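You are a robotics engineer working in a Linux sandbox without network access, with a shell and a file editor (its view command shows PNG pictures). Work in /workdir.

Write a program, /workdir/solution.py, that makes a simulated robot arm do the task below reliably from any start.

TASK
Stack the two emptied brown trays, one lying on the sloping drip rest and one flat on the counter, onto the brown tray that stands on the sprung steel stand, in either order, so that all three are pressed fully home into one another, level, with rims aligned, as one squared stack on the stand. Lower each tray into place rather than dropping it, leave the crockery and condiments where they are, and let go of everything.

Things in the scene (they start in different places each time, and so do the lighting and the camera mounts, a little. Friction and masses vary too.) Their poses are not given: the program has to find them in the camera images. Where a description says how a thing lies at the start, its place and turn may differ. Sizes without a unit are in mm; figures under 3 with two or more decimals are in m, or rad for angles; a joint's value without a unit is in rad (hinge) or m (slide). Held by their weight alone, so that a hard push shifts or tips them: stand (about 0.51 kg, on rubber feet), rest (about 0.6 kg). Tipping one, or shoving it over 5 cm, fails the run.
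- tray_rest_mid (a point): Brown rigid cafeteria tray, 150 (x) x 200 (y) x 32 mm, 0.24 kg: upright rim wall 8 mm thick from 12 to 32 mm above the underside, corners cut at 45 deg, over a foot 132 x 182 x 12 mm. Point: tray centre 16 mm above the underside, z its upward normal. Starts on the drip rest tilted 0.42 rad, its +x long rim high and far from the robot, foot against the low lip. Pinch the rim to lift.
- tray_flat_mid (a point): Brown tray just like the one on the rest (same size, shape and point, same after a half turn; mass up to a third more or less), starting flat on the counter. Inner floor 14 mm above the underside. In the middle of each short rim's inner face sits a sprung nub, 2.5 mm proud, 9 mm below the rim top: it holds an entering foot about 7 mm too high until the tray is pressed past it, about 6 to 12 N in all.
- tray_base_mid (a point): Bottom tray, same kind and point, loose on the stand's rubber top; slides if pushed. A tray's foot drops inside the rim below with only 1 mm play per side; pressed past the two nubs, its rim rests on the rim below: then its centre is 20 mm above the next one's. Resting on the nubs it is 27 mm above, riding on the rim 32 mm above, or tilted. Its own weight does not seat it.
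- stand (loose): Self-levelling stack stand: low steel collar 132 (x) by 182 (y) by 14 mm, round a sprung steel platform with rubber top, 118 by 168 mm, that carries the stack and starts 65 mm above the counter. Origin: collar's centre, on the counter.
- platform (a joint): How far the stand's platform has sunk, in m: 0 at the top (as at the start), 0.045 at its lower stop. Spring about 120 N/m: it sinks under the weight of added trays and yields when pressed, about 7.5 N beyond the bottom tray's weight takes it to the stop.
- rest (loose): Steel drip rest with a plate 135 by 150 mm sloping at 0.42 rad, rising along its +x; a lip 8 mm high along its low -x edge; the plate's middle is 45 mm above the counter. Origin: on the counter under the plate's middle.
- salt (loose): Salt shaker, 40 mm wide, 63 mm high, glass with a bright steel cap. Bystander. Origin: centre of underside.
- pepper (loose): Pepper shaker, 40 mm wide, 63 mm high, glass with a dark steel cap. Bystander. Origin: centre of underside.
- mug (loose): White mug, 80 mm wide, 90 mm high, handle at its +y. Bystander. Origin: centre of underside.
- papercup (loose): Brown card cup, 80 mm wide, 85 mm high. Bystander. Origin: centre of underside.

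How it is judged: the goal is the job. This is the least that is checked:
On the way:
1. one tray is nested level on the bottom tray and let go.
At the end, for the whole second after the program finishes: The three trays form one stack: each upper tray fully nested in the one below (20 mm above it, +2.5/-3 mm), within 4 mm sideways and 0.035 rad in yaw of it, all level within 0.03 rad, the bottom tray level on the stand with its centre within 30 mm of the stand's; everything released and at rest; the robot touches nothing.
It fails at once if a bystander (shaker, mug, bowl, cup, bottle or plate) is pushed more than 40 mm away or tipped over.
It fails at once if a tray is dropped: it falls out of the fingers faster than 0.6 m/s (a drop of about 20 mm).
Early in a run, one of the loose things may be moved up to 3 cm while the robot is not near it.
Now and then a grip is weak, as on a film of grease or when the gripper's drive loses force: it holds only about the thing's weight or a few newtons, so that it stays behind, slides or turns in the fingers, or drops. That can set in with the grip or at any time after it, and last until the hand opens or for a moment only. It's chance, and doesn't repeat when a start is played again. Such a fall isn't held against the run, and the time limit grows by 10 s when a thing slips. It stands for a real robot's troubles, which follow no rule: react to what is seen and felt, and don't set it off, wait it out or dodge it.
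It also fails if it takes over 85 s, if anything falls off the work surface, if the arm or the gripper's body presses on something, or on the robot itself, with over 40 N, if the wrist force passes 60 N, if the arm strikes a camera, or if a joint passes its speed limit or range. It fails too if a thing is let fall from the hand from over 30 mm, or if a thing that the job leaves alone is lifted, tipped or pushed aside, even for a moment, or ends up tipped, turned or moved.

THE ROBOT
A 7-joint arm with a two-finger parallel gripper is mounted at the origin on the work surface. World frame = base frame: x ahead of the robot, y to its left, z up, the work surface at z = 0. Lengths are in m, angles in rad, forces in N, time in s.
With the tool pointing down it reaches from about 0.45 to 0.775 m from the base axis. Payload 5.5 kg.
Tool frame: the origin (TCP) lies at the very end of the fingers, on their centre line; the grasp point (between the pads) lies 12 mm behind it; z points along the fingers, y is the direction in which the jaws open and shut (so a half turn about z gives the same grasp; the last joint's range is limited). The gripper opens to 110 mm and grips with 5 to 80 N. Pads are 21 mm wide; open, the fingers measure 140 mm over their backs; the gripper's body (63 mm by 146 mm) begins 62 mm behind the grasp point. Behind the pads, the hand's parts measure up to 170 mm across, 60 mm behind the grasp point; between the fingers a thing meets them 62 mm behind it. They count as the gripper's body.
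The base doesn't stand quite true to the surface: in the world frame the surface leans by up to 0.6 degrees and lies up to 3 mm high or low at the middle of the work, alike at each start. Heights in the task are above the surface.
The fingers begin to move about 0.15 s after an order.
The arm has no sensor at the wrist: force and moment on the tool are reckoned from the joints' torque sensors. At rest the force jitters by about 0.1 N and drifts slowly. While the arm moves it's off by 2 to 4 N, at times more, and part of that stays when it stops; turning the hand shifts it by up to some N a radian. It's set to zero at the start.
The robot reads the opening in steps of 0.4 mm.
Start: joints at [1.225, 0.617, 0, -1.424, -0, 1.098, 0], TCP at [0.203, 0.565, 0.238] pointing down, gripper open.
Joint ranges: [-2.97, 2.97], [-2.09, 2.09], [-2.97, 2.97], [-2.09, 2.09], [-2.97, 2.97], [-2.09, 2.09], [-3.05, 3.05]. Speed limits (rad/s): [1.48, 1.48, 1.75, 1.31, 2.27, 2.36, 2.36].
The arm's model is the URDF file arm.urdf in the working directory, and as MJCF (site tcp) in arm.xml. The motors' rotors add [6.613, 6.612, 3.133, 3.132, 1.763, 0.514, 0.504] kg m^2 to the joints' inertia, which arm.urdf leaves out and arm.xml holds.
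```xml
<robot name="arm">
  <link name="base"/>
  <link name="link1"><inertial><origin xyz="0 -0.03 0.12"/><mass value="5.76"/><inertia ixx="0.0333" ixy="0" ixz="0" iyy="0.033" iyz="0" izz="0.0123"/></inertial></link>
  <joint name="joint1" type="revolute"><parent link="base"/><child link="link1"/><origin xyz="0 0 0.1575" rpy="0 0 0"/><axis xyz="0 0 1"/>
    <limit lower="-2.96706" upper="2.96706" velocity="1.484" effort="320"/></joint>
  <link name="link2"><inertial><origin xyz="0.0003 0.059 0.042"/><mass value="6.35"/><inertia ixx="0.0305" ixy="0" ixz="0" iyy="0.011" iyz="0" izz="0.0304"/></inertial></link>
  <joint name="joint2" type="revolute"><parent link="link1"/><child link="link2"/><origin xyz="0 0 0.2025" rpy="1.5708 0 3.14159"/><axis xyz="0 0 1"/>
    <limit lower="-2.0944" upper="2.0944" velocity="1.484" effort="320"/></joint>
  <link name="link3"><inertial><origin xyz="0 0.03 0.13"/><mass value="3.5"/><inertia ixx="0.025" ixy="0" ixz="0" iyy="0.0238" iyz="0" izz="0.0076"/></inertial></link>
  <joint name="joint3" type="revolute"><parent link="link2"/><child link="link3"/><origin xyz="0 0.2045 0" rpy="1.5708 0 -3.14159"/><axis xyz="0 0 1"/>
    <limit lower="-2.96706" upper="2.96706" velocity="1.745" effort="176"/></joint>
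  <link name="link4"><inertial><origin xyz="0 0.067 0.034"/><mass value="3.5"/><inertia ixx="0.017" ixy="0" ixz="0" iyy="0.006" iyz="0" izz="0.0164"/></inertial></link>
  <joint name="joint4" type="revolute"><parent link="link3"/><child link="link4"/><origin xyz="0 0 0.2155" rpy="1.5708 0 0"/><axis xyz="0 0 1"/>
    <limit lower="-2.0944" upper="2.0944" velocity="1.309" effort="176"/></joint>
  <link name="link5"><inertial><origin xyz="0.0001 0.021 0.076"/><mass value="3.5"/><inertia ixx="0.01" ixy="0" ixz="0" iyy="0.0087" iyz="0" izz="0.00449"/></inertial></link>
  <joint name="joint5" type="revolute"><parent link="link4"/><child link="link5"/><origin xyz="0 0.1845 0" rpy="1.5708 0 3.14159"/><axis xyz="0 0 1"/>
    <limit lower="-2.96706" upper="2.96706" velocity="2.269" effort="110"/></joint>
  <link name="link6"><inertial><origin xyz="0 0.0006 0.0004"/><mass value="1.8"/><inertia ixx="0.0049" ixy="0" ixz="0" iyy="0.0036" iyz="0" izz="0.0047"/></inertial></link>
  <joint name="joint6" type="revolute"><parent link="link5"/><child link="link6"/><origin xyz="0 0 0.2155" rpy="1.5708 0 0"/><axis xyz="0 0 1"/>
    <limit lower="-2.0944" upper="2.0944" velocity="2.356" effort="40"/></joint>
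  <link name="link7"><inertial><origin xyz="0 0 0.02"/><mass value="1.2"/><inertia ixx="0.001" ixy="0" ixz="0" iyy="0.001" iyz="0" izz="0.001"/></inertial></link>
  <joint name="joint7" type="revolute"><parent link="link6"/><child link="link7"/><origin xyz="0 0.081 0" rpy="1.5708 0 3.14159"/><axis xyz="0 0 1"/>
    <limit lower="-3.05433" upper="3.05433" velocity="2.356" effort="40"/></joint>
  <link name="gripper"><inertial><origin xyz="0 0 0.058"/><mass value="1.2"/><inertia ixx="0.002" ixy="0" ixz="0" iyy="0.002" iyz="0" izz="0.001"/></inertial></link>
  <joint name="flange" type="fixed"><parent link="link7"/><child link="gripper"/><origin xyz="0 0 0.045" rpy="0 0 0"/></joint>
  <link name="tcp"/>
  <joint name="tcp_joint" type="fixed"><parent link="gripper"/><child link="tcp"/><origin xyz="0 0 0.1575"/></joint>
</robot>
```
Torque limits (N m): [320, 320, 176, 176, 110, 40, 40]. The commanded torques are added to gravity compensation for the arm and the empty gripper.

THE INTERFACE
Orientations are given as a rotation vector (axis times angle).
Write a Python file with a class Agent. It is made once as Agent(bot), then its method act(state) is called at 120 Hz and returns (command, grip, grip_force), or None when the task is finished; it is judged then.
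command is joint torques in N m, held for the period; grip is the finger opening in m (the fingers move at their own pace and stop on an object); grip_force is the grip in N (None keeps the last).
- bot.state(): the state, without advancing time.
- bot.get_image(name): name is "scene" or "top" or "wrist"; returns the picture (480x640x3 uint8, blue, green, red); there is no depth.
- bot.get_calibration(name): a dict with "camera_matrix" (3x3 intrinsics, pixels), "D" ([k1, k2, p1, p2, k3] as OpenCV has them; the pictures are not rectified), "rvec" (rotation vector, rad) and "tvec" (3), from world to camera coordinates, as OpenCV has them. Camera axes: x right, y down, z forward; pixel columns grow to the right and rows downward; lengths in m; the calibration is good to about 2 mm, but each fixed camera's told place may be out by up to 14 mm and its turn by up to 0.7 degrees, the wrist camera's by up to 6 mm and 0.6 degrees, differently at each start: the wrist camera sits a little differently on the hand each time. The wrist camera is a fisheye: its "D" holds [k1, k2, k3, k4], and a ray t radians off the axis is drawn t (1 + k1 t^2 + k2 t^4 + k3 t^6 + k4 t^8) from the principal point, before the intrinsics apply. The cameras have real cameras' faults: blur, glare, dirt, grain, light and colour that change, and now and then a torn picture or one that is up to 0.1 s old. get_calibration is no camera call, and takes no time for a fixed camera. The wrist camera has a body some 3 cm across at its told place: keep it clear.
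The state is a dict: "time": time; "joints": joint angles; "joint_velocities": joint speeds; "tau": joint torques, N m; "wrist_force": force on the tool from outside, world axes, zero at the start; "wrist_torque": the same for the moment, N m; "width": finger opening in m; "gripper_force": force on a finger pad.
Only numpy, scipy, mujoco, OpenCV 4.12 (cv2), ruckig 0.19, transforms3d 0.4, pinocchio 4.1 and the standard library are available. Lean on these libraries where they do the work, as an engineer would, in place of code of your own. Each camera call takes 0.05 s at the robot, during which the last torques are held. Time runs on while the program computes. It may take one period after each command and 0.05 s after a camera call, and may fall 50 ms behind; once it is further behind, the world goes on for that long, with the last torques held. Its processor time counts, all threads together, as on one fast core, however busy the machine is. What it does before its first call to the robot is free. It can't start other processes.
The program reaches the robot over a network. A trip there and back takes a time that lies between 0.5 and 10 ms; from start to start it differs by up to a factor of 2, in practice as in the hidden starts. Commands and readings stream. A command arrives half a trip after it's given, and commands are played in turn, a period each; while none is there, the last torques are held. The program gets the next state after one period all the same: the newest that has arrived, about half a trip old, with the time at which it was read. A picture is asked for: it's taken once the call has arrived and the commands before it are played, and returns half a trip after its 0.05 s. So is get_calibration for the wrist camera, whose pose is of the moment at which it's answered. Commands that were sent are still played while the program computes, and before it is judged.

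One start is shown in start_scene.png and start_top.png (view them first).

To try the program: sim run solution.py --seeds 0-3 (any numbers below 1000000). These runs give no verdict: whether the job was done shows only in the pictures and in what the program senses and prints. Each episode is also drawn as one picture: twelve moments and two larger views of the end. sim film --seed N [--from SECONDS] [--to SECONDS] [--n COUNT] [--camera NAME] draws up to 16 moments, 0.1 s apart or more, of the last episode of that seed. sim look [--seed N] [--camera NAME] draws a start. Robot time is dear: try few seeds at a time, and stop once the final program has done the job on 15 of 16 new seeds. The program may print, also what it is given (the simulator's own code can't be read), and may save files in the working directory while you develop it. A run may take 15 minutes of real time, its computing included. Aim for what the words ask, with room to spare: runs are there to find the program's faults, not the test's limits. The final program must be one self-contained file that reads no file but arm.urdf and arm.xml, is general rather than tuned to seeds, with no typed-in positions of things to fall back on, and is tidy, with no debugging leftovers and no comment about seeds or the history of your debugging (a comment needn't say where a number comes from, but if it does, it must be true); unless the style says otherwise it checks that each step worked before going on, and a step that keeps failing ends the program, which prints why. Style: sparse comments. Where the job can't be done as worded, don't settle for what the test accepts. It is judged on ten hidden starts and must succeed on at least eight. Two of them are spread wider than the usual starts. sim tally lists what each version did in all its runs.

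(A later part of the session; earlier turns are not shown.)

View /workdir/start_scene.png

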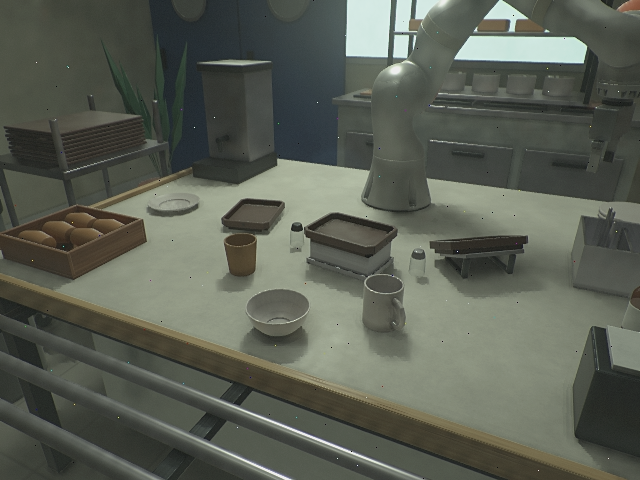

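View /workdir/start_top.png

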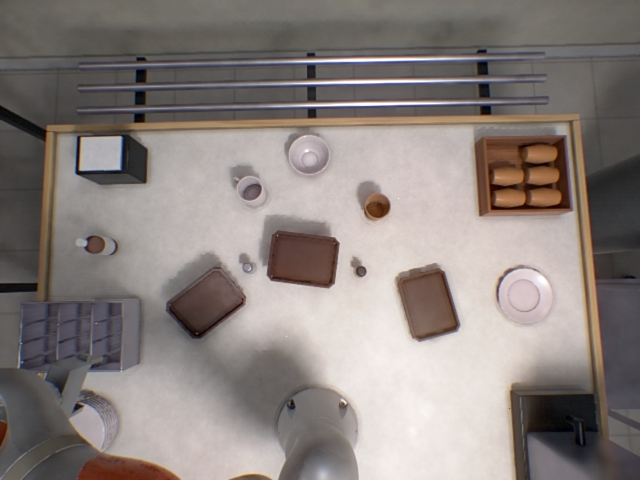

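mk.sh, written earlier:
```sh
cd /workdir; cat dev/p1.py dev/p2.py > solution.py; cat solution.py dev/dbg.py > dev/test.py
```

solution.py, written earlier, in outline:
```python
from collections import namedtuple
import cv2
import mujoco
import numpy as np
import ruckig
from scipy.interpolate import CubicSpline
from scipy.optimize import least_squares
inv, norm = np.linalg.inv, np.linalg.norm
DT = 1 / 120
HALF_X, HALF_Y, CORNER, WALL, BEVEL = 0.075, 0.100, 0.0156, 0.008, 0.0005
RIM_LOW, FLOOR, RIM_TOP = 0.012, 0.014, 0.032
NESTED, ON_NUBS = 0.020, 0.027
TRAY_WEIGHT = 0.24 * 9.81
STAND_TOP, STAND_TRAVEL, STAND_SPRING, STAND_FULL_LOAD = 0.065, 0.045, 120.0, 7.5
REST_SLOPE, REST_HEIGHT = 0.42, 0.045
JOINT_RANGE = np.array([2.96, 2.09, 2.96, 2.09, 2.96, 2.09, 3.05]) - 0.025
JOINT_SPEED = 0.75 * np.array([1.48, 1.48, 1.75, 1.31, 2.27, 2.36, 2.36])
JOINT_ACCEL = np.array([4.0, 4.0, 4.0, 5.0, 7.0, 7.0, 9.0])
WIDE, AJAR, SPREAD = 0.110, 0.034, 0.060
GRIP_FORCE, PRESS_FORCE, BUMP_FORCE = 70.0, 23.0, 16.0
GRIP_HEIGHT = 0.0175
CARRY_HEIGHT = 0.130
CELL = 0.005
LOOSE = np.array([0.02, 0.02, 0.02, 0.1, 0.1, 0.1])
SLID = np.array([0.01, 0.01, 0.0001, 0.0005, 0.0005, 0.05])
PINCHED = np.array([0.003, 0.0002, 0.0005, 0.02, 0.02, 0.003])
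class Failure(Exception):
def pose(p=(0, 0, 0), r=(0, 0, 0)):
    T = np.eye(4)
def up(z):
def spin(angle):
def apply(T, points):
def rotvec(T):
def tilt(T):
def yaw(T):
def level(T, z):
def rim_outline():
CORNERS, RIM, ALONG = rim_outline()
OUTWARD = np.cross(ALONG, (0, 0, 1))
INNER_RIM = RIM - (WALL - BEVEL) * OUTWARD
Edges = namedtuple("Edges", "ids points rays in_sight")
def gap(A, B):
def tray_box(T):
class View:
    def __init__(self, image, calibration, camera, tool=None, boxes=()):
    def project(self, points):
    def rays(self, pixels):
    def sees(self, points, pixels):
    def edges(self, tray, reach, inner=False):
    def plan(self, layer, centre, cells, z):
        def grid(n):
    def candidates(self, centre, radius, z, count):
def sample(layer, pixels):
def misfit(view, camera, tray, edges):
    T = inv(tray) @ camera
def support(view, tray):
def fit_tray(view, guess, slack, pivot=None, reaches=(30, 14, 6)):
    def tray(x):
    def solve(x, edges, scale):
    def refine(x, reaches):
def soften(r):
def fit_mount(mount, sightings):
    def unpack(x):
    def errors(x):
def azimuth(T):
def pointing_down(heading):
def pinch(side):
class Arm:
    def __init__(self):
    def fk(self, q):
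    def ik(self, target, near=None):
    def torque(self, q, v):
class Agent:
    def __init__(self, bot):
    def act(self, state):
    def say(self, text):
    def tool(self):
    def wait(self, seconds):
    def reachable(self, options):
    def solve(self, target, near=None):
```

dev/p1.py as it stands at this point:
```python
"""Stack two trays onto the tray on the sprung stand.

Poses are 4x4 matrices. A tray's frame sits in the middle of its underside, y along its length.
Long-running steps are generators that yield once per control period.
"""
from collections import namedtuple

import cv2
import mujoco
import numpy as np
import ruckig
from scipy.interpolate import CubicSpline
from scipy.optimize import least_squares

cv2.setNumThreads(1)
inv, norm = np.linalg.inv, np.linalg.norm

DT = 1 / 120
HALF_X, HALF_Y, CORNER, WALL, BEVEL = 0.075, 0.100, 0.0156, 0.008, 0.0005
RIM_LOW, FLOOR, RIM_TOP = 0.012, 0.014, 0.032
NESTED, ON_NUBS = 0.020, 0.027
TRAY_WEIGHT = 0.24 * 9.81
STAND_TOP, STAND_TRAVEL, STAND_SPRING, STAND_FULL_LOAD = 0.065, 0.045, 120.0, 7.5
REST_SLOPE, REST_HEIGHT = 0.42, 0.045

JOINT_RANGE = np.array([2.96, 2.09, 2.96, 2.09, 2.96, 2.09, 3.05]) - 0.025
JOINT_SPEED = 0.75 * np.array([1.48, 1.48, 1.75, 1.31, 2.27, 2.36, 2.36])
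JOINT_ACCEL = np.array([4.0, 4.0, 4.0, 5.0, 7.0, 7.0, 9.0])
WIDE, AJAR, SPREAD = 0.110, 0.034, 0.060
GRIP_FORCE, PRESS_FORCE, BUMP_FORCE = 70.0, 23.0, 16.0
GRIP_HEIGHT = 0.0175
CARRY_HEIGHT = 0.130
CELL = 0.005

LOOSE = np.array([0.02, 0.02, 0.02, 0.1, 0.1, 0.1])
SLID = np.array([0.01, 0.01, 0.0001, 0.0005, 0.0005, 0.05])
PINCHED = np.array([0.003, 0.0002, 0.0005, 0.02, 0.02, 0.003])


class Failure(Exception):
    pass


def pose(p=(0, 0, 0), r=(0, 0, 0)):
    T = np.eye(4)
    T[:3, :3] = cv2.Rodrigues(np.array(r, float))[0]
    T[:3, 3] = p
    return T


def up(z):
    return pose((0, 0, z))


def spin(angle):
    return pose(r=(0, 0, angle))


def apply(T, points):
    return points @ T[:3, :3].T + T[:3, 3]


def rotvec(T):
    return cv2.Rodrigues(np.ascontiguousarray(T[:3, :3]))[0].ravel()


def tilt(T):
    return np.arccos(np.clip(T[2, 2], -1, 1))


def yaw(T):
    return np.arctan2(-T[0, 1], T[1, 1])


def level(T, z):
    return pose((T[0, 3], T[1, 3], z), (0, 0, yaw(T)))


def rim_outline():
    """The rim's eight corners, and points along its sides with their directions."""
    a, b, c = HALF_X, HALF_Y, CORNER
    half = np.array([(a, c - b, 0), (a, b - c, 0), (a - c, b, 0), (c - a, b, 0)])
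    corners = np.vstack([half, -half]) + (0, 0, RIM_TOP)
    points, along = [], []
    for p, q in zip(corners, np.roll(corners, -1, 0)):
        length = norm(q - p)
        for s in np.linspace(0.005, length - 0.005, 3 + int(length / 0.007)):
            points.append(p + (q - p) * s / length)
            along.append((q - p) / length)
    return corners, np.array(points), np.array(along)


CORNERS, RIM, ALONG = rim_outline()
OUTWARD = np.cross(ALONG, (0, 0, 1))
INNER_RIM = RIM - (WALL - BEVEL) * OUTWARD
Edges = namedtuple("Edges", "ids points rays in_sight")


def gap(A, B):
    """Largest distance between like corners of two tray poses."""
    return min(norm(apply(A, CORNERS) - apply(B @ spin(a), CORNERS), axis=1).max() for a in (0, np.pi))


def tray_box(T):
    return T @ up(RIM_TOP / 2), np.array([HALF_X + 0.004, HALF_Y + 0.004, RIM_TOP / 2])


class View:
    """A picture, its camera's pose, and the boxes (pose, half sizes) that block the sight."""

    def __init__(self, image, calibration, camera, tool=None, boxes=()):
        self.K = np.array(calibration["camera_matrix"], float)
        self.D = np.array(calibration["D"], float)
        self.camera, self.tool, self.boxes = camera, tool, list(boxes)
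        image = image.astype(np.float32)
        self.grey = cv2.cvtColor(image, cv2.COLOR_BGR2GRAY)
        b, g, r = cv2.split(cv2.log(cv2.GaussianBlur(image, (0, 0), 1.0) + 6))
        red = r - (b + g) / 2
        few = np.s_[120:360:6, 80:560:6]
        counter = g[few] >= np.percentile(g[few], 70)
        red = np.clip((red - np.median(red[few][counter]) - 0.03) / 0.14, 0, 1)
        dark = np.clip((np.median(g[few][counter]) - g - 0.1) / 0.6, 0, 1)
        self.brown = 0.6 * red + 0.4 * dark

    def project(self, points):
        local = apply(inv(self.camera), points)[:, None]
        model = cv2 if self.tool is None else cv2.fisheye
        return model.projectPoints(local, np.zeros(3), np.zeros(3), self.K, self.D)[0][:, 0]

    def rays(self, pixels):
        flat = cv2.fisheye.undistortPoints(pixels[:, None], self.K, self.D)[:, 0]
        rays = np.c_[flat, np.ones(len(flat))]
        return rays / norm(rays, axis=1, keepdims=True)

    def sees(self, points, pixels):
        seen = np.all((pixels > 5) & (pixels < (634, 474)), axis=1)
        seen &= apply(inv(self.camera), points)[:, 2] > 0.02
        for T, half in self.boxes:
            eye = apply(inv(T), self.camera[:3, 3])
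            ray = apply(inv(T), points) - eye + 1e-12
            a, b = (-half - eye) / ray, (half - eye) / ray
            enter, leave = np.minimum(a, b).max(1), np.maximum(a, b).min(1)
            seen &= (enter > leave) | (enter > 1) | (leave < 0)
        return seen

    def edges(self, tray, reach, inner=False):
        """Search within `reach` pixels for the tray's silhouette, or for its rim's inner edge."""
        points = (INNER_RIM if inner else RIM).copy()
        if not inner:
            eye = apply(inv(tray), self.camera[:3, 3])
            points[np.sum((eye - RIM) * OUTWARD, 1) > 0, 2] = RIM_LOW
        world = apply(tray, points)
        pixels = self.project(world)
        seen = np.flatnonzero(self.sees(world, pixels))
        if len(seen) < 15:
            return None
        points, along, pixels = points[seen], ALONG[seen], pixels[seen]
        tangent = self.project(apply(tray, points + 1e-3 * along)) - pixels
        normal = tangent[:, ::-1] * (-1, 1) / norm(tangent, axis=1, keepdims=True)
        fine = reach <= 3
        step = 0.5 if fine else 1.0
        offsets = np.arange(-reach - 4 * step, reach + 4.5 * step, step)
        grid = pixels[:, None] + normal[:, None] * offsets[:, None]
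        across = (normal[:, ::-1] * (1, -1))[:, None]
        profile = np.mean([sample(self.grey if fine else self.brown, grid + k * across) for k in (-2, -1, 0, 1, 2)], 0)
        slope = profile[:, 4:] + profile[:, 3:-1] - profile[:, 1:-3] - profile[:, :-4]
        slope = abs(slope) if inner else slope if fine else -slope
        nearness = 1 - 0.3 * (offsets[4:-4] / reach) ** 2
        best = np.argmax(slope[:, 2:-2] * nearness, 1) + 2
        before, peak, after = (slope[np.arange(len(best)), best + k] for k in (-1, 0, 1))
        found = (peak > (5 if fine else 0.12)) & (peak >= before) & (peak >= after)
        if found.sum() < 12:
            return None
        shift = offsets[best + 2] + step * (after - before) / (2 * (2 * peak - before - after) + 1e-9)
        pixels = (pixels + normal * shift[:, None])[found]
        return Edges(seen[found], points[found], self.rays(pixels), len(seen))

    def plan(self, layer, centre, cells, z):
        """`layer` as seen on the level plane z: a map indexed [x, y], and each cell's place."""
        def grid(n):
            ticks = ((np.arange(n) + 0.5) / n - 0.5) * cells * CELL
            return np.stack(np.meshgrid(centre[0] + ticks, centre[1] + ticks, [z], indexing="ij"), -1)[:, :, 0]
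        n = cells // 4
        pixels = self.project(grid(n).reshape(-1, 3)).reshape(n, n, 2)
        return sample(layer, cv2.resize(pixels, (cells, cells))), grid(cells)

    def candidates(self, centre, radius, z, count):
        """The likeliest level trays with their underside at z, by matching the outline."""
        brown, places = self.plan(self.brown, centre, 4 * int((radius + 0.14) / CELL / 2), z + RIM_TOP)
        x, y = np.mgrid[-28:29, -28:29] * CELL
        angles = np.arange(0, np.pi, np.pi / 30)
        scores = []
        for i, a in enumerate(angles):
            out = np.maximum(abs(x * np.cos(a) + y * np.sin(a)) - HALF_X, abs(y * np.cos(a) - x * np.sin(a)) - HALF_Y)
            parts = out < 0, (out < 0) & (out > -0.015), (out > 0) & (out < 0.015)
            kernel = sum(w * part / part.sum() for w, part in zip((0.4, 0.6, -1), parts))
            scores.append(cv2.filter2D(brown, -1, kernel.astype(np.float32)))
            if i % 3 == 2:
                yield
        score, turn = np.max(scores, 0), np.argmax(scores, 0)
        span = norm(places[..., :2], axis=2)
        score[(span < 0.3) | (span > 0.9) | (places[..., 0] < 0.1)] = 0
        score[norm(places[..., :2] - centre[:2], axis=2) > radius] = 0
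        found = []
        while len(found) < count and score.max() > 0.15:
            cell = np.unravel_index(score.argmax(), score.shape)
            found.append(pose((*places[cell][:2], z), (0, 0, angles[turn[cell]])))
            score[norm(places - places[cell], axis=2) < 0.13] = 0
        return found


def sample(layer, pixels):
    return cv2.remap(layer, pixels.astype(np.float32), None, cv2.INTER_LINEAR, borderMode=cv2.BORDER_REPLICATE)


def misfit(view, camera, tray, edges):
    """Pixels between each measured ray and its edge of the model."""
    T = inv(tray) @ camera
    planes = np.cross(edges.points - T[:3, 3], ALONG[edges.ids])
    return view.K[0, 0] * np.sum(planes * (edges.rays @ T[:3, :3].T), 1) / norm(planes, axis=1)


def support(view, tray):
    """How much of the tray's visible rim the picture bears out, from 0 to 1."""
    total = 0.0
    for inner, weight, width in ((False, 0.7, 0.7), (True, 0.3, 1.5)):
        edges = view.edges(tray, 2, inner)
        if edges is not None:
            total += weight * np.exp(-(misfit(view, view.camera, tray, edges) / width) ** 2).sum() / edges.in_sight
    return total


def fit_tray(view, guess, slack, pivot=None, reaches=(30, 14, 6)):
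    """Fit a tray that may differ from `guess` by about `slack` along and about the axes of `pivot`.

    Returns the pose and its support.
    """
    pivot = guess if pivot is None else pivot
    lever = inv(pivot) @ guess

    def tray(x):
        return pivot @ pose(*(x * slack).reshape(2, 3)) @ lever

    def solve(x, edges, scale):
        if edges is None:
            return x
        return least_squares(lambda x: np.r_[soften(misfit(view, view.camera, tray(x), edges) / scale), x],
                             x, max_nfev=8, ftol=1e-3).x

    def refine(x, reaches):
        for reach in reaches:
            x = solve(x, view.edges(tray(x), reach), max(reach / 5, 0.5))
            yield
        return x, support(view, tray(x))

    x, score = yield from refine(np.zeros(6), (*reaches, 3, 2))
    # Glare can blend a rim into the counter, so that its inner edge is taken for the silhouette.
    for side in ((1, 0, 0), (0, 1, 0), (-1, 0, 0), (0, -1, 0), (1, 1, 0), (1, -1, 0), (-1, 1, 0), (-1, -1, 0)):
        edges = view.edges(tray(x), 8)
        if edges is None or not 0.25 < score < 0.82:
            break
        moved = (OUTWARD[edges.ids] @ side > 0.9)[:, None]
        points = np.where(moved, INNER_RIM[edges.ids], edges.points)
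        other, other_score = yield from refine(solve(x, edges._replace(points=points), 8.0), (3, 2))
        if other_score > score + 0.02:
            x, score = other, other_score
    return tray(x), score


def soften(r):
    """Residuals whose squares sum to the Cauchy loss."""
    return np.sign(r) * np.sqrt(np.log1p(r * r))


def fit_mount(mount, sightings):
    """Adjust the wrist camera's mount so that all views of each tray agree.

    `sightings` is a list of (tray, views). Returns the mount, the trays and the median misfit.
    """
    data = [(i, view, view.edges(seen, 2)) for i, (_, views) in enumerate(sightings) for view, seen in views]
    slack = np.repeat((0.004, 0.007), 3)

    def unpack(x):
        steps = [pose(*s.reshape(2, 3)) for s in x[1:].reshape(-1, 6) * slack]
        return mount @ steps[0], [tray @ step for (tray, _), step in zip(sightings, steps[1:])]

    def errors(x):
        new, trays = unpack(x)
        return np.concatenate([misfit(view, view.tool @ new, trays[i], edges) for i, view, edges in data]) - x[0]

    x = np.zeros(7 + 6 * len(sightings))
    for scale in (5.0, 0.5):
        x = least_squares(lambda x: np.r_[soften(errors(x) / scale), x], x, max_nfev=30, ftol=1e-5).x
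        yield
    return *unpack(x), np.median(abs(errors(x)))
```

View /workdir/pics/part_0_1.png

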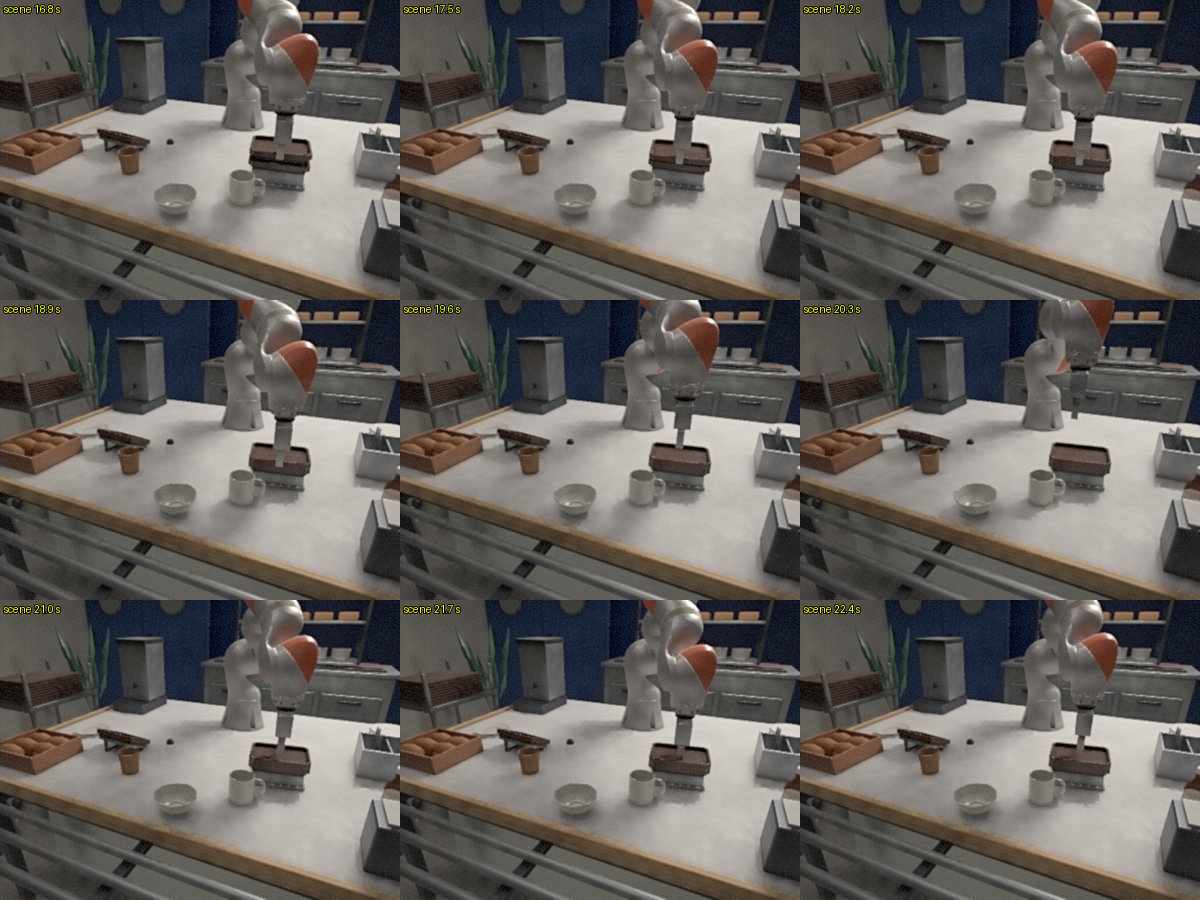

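```bash
cd /workdir; for t in 15 18.3 20.3 21.7; do sim film --seed 1 --from $t --to $t --n 1 --camera scene; done; for t in 14 18.9 21 22.3; do sim film --seed 2 --from $t --to $t --n 1 --camera scene; done; python3 -c "
import cv2,glob
for f in sorted(glob.glob('pics/part*')): print(f,cv2.imread(f).shape)"
```

View /workdir/pics/film_4_2.png

```text
picture: /workdir/pics/part_1_1.png
picture: /workdir/pics/part_2_1.png
picture: /workdir/pics/part_3_1.png
picture: /workdir/pics/part_4_1.png
picture: /workdir/pics/part_5_2.png
picture: /workdir/pics/part_6_2.png
picture: /workdir/pics/part_7_2.png
picture: /workdir/pics/part_8_2.png
pics/part_0_1.png (900, 1200, 3)
pics/part_1_1.png (450, 1200, 3)
pics/part_2_1.png (450, 1200, 3)
pics/part_3_1.png (450, 1200, 3)
pics/part_4_1.png (450, 1200, 3)
pics/part_5_2.png (450, 1200, 3)
pics/part_6_2.png (450, 1200, 3)
pics/part_7_2.png (450, 1200, 3)
pics/part_8_2.png (450, 1200, 3)
```

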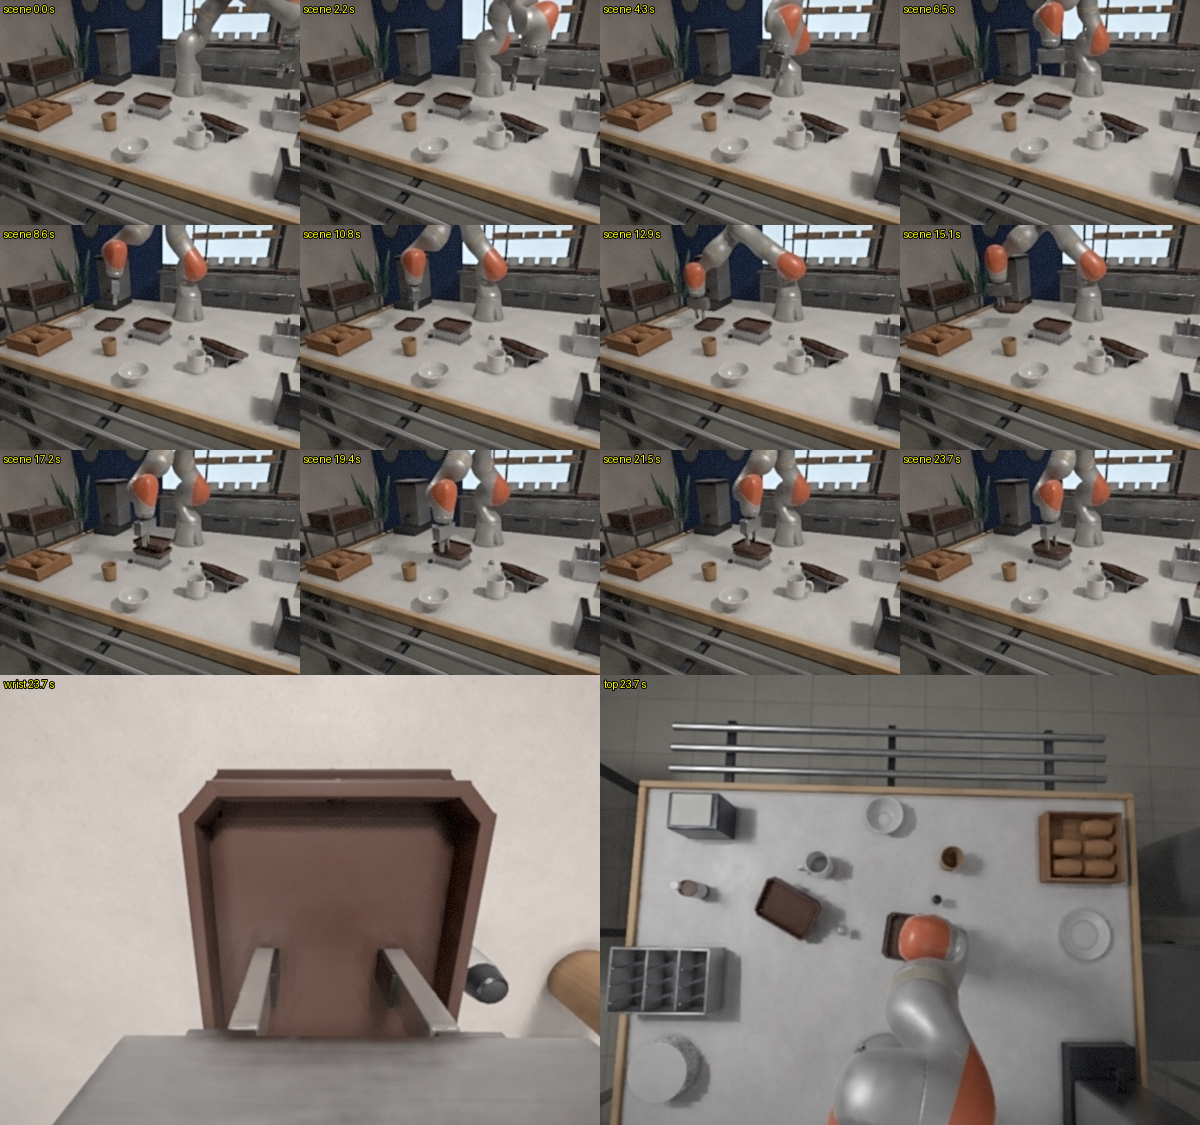

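```bash
cd /workdir; python3 -c "
import cv2,numpy as np
f=lambda x:cv2.resize(x,None,fx=4,fy=4,interpolation=cv2.INTER_CUBIC)
cv2.imwrite('m.png',np.vstack([np.hstack([f(cv2.imread(f'pics/part_{i}_1.png')[190:300,365:485]) for i in range(1,5)]),np.hstack([f(cv2.imread(f'pics/part_{i}_2.png')[150:260,245:365]) for i in range(5,9)])]))"
```

View /workdir/m.png

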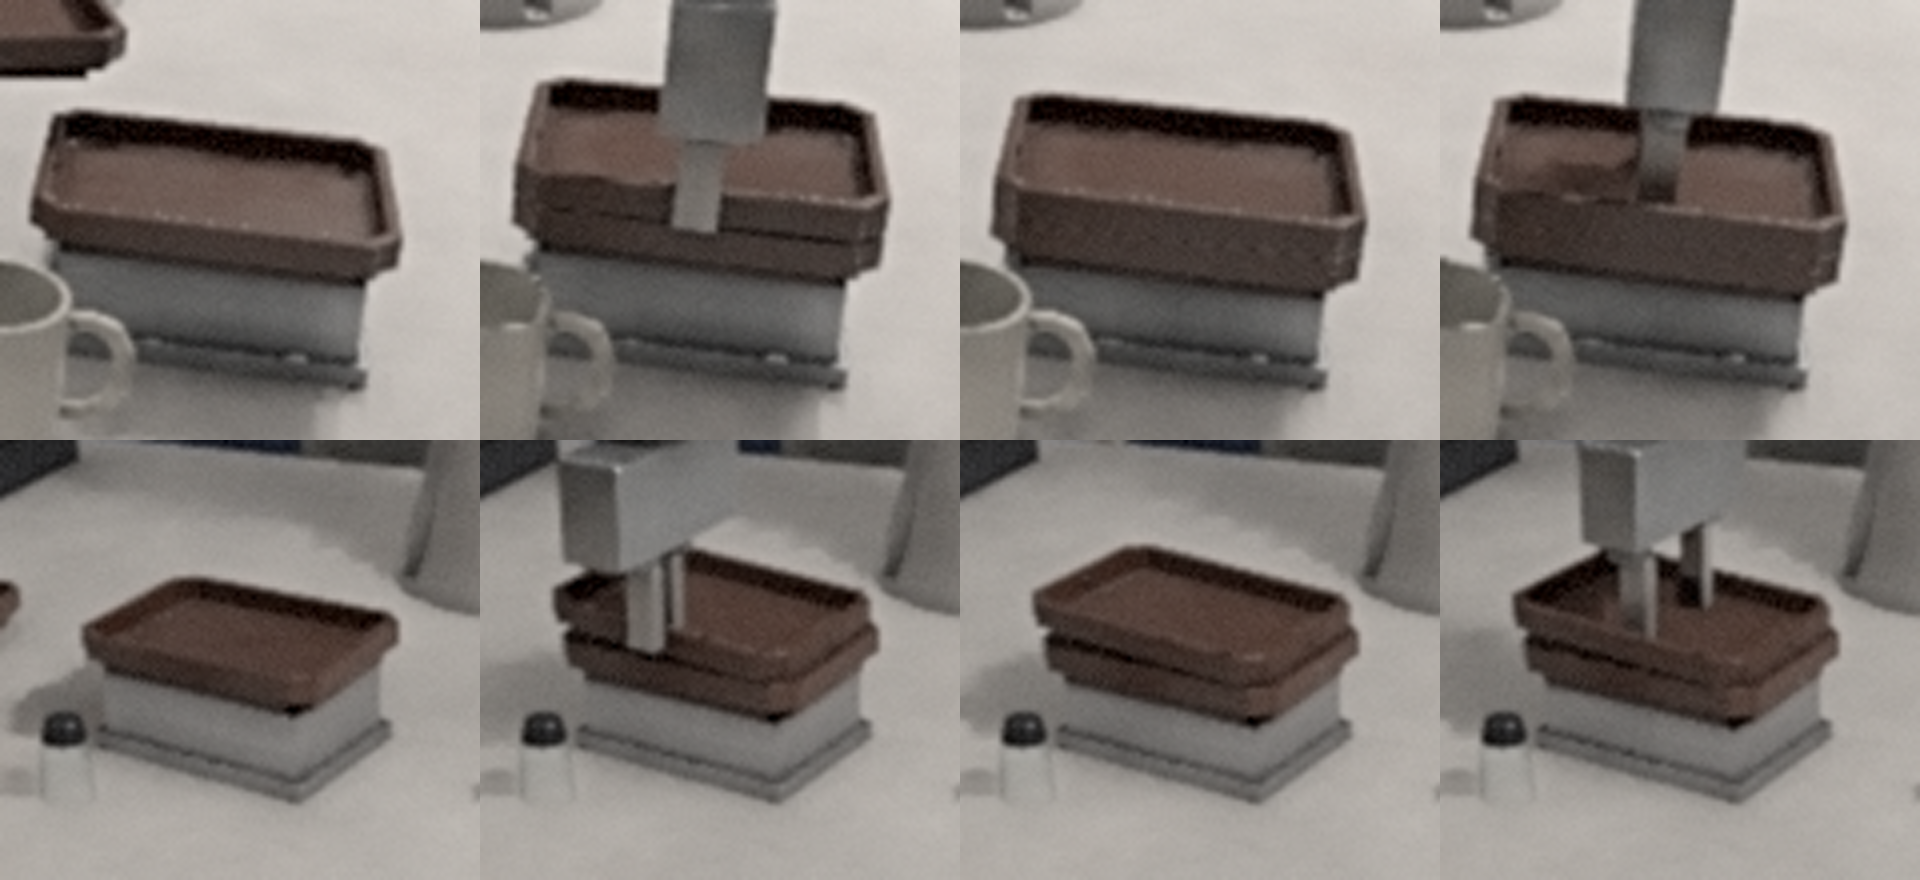

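```bash
cd /workdir; python3 - <<'E'
s=open('dev/p1.py').read()
s=s.replace("np.s_[120:360:6, 80:560:6]","np.s_[:400:6, 20:620:6]").replace("g[few], 70)","g[few], 80)")
s=s.replace("from scipy.optimize","from scipy.ndimage import maximum_filter1d\nfrom scipy.optimize")
a=s.index("    def edges(self"); b=s.index("    def plan(self")
s=s[:a]+'''    def scan(self, tray, points, offsets):
        """Pixels on lines that cross the rim outwards at `points`, and which points are in sight."""
        world = apply(tray, points)
        pixels = self.project(world)
        tangent = self.project(apply(tray, points + 1e-3 * ALONG)) - pixels
        tangent /= norm(tangent, axis=1, keepdims=True)
        grid = pixels[:, None] + (tangent[:, ::-1] * (-1, 1))[:, None] * offsets[:, None]
        grey = np.mean([sample(self.grey, grid + k * tangent[:, None]) for k in range(-3, 4)], 0)
        lag = round(1 / (offsets[1] - offsets[0]))
        slope = np.pad(grey[:, 2 * lag:] - grey[:, :-2 * lag], ((0, 0), (lag, lag)))
        return grid, slope, self.sees(world, pixels)

    def silhouette(self, tray):
        points = RIM.copy()
        points[np.sum((apply(inv(tray), self.camera[:3, 3]) - RIM) * OUTWARD, 1) > 0, 2] = RIM_LOW
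        return points

    def sides(self, tray, reach):
        """Search within `reach` pixels for each straight side of the rim: a brown band between two edges."""
        points, offsets = self.silhouette(tray), np.arange(-reach - 8.0, reach + 9.0)
        grid, outer, seen = self.scan(tray, points, offsets)
        inner_grid, inner, _ = self.scan(tray, INNER_RIM, offsets)
        faint = 3 + 3 * np.median(abs(outer))
        brown = sample(self.brown, grid)
        evidence = np.tanh(np.maximum(outer, -0.5 * outer) / faint)
        evidence += 0.7 * maximum_filter1d(np.tanh(abs(inner) / faint), 3, 1)
        evidence += 0.5 * sample(self.brown, (grid + inner_grid) / 2) + 0.5 * np.roll(brown, 3, 1) - 1.2 * np.roll(brown, -5, 1)
        ids, pixels = [], []
        for side in ((1, 0, 0), (0, 1, 0), (-1, 0, 0), (0, -1, 0)):
            rows = np.flatnonzero(seen & (OUTWARD @ side > 0.9))
            if len(rows) < 4:
                continue
            slants = np.arange(-0.7 * reach, 0.7 * reach, 0.7)[:, None, None] * (rows - rows.mean()) / 25
            lines = (np.arange(8, len(offsets) - 8)[:, None] + slants).reshape(-1, len(rows))
            lines = np.clip(lines.round().astype(int), 3, len(offsets) - 6)
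            best = lines[np.argmax((evidence[rows, lines] - 0.15 * (offsets[lines] / reach) ** 2).sum(1))]
            ids.extend(rows)
            pixels.extend(grid[rows, best])
        return Edges(ids, points[ids], self.rays(np.array(pixels)), seen.sum()) if len(ids) >= 12 else None

    def edges(self, tray, reach, inner=False):
        """The silhouette, or the rim's inner edge, to a fraction of a pixel."""
        points = INNER_RIM if inner else self.silhouette(tray)
        grid, slope, seen = self.scan(tray, points, np.arange(-reach - 1.5, reach + 1.6, 0.5))
        slope = abs(slope) if inner else np.maximum(slope, -0.5 * slope)
        rows, best = np.arange(len(points)), np.argmax(slope[:, 3:-3], 1) + 3
        before, peak, after = (slope[rows, best + k] for k in (-1, 0, 1))
        shift = (after - before) / (2 * (2 * peak - before - after) + 1e-9)
        pixels = grid[rows, best] + shift[:, None] * (grid[:, 1] - grid[:, 0])
        ids = np.flatnonzero(seen & (peak > 2.5) & (peak >= before) & (peak >= after))
        return Edges(ids, points[ids], self.rays(pixels[ids]), seen.sum()) if len(ids) >= 12 else None

'''+s[b:]
a=s.index("    def solve(x, edges"); b=s.index("def soften")
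s=s[:a]+'''    x = np.zeros(6)
    for search, reach, scale in [(view.sides, r, 3.0) for r in reaches] + [(view.edges, 3, 0.7), (view.edges, 2, 0.5)]:
        edges = search(tray(x), reach)
        if edges is None:
            return guess, 0.0
        yield
        x = least_squares(lambda x: np.r_[soften(misfit(view, view.camera, tray(x), edges) / scale), x],
                          x, max_nfev=10, ftol=1e-3).x
        yield
    return tray(x), support(view, tray(x))


'''+s[b:]
s=s.replace("reaches=(30, 14, 6)","reaches=(48, 20)").replace("(view.sides, r, 3.0)","(view.sides, r, r / 6)")
open('dev/p1.py','w').write(s)
E
sh dev/mk.sh; cat > dev/reg.py <<'E'
import sys,pickle,glob,time; sys.path.insert(0,'/workdir')
from solution import *
np.set_printoptions(precision=2,suppress=True,linewidth=190)
def run(g):
    try:
        while 1: next(g)
    except StopIteration as e: return e.value
rng=np.random.default_rng(0)
for f in sys.argv[1:]:
    R=pickle.load(open(f,'rb'))
    for n,g,sl,pv,T0,s0,nb in R['fits']:
        im,cal,cam,tool,boxes,t=R['views'][n]; v=View(im,cal,cam,tool,boxes[:nb])
        t=time.time();T,s=run(fit_tray(v,g,sl,pv));t=time.time()-t
        o=[run(fit_tray(v,T@pose(*(rng.normal(size=6)*sl*[.4,.4,.4,.5,.5,.4]).reshape(2,3)),sl,pv)) for _ in range(5)]
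        P=g if pv is None else pv; D=inv(P)@T@inv(g)@P
        print(f[3:7],n,'%.2f->%.2f'%(s0,s),'gap%.1f'%(gap(T,T0)*1e3),(T[:3,3]*1e3).round(1),(rotvec(D)*1e3).round(0),np.array([a[1] for a in o]),np.array([gap(a[0],T)*1e3 for a in o]).round(1),'%.3f'%t)
E
OMP_NUM_THREADS=1 python3 dev/reg.py d/r*.pkl
```

```text
da8d 1 0.90->0.92 gap0.0 [537.9 317.8  45.2] [ -20. -432.  -96.] [0.92 0.92 0.92 0.92 0.92] [0.1 0.  0.1 0.1 0. ] 0.041
da8d 2 0.93->0.93 gap0.0 [532.6 323.   43.7] [-2.  8. -1.] [0.93 0.93 0.94 0.94 0.93] [0.  0.  0.  0.  0.1] 0.035
da8d 3 0.87->0.92 gap0.1 [435.2 -82.2  63.8] [  3.  -0. -26.] [0.92 0.92 0.92 0.92 0.92] [0. 0. 0. 0. 0.] 0.030
da8d 4 0.87->0.91 gap0.1 [436.2 -90.9  64. ] [-8. -7.  1.] [0.91 0.91 0.91 0.91 0.91] [0. 0. 0. 0. 0.] 0.034
da8d 5 0.93->0.95 gap0.1 [ 371.4 -438.9   -3.8] [-5. -2. 13.] [0.95 0.95 0.95 0.95 0.95] [0. 0. 0. 0. 0.] 0.032
da8d 6 0.90->0.92 gap0.1 [ 375.7 -432.1   -5.3] [ 1. 12. -2.] [0.92 0.92 0.92 0.92 0.92] [0. 0. 0. 0. 0.] 0.031
da8d 7 0.91->0.93 gap0.1 [ 378.1 -437.2   -0.6] [ 0.  3. -1.] [0.93 0.93 0.93 0.93 0.93] [0. 0. 0. 0. 0.] 0.033
da8d 8 0.76->0.63 gap0.9 [370.2 -88.8 129.3] [ 3. -3. -2.] [0.68 0.67 0.64 0.65 0.58] [0.4 0.6 1.7 1.1 3.2] 0.026
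da8d 8 0.67->0.85 gap7.3 [440.7 -86.   66.9] [-0. -0. -1.] [0.85 0.85 0.85 0.85 0.85] [0.1 0.  0.1 0.1 0.1] 0.027
da8d 9 0.71->0.87 gap2.3 [439.3 -94.9  84.6] [-65.  -0.   1.] [0.58 0.85 0.86 0.86 0.86] [8.9 0.3 0.3 0.2 0.4] 0.033
fe91 1 0.86->0.91 gap0.2 [536.3 279.2  67.1] [-5.  4. 49.] [0.91 0.91 0.91 0.91 0.91] [0. 0. 0. 0. 0.] 0.031
fe91 2 0.90->0.93 gap0.1 [538.5 287.   65.4] [ 8.  6. -1.] [0.93 0.93 0.93 0.93 0.93] [0. 0. 0. 0. 0.] 0.036
fe91 3 0.28->0.95 gap120.2 [438.7  49.2   0.8] [ -0. -12. -79.] [0.95 0.95 0.95 0.95 0.95] [0. 0. 0. 0. 0.] 0.038
fe91 3 0.95->0.95 gap0.3 [438.7  49.2   0.8] [ -0. -12. -79.] [0.95 0.95 0.95 0.95 0.95] [0. 0. 0. 0. 0.] 0.038
fe91 4 0.92->0.95 gap0.0 [434.3  42.2   1.1] [2. 5. 0.] [0.95 0.95 0.95 0.95 0.95] [0. 0. 0. 0. 0.] 0.033
fe91 5 0.63->0.91 gap5.6 [ 557.2 -372.4   43.1] [  18. -428.   70.] [0.91 0.91 0.91 0.91 0.91] [0. 0. 0. 0. 0.] 0.034
fe91 5 0.60->0.91 gap22.3 [ 557.2 -372.4   43.1] [  18. -428.   70.] [0.91 0.91 0.91 0.91 0.91] [0.1 0.1 0.  0.1 0.1] 0.036
fe91 5 0.87->0.91 gap0.1 [ 557.2 -372.4   43.1] [32. -8. 64.] [0.91 0.91 0.91 0.91 0.91] [0. 0. 0. 0. 0.] 0.033
fe91 6 0.65->0.94 gap8.2 [ 565.1 -371.    41.1] [0. 0. 0.] [0.94 0.94 0.94 0.94 0.94] [0. 0. 0. 0. 0.] 0.035
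fe91 7 0.87->0.89 gap0.4 [440.3  42.9   0.6] [ 2. -3. -1.] [0.89 0.89 0.89 0.89 0.89] [0. 0. 0. 0. 0.] 0.032
fe91 8 0.57->0.71 gap1.8 [474.4 259.  130. ] [ 5.  3. -1.] [0.55 0.7  0.53 0.65 0.65] [6.2 2.7 2.1 2.3 0.5] 0.026
fe91 8 0.85->0.89 gap0.1 [541.6 282.   67.6] [ 0.  0. -2.] [0.89 0.89 0.89 0.89 0.89] [0.1 0.1 0.1 0.1 0.1] 0.026
fe91 9 0.89->0.94 gap0.4 [541.8 282.8  78.9] [-3.  3.  1.] [0.94 0.94 0.94 0.94 0.94] [0. 0. 0. 0. 0.] 0.034
fe91 10 0.90->0.93 gap0.4 [542.1 283.   79. ] [-2.  0.  0.] [0.93 0.93 0.93 0.93 0.93] [0.4 0.2 0.5 0.4 0.4] 0.031
fe91 11 0.73->0.86 gap10.8 [ 562.4 -375.8   42.9] [ 4. 68.  1.] [0.86 0.87 0.86 0.86 0.87] [0. 0. 0. 0. 0.] 0.032
```

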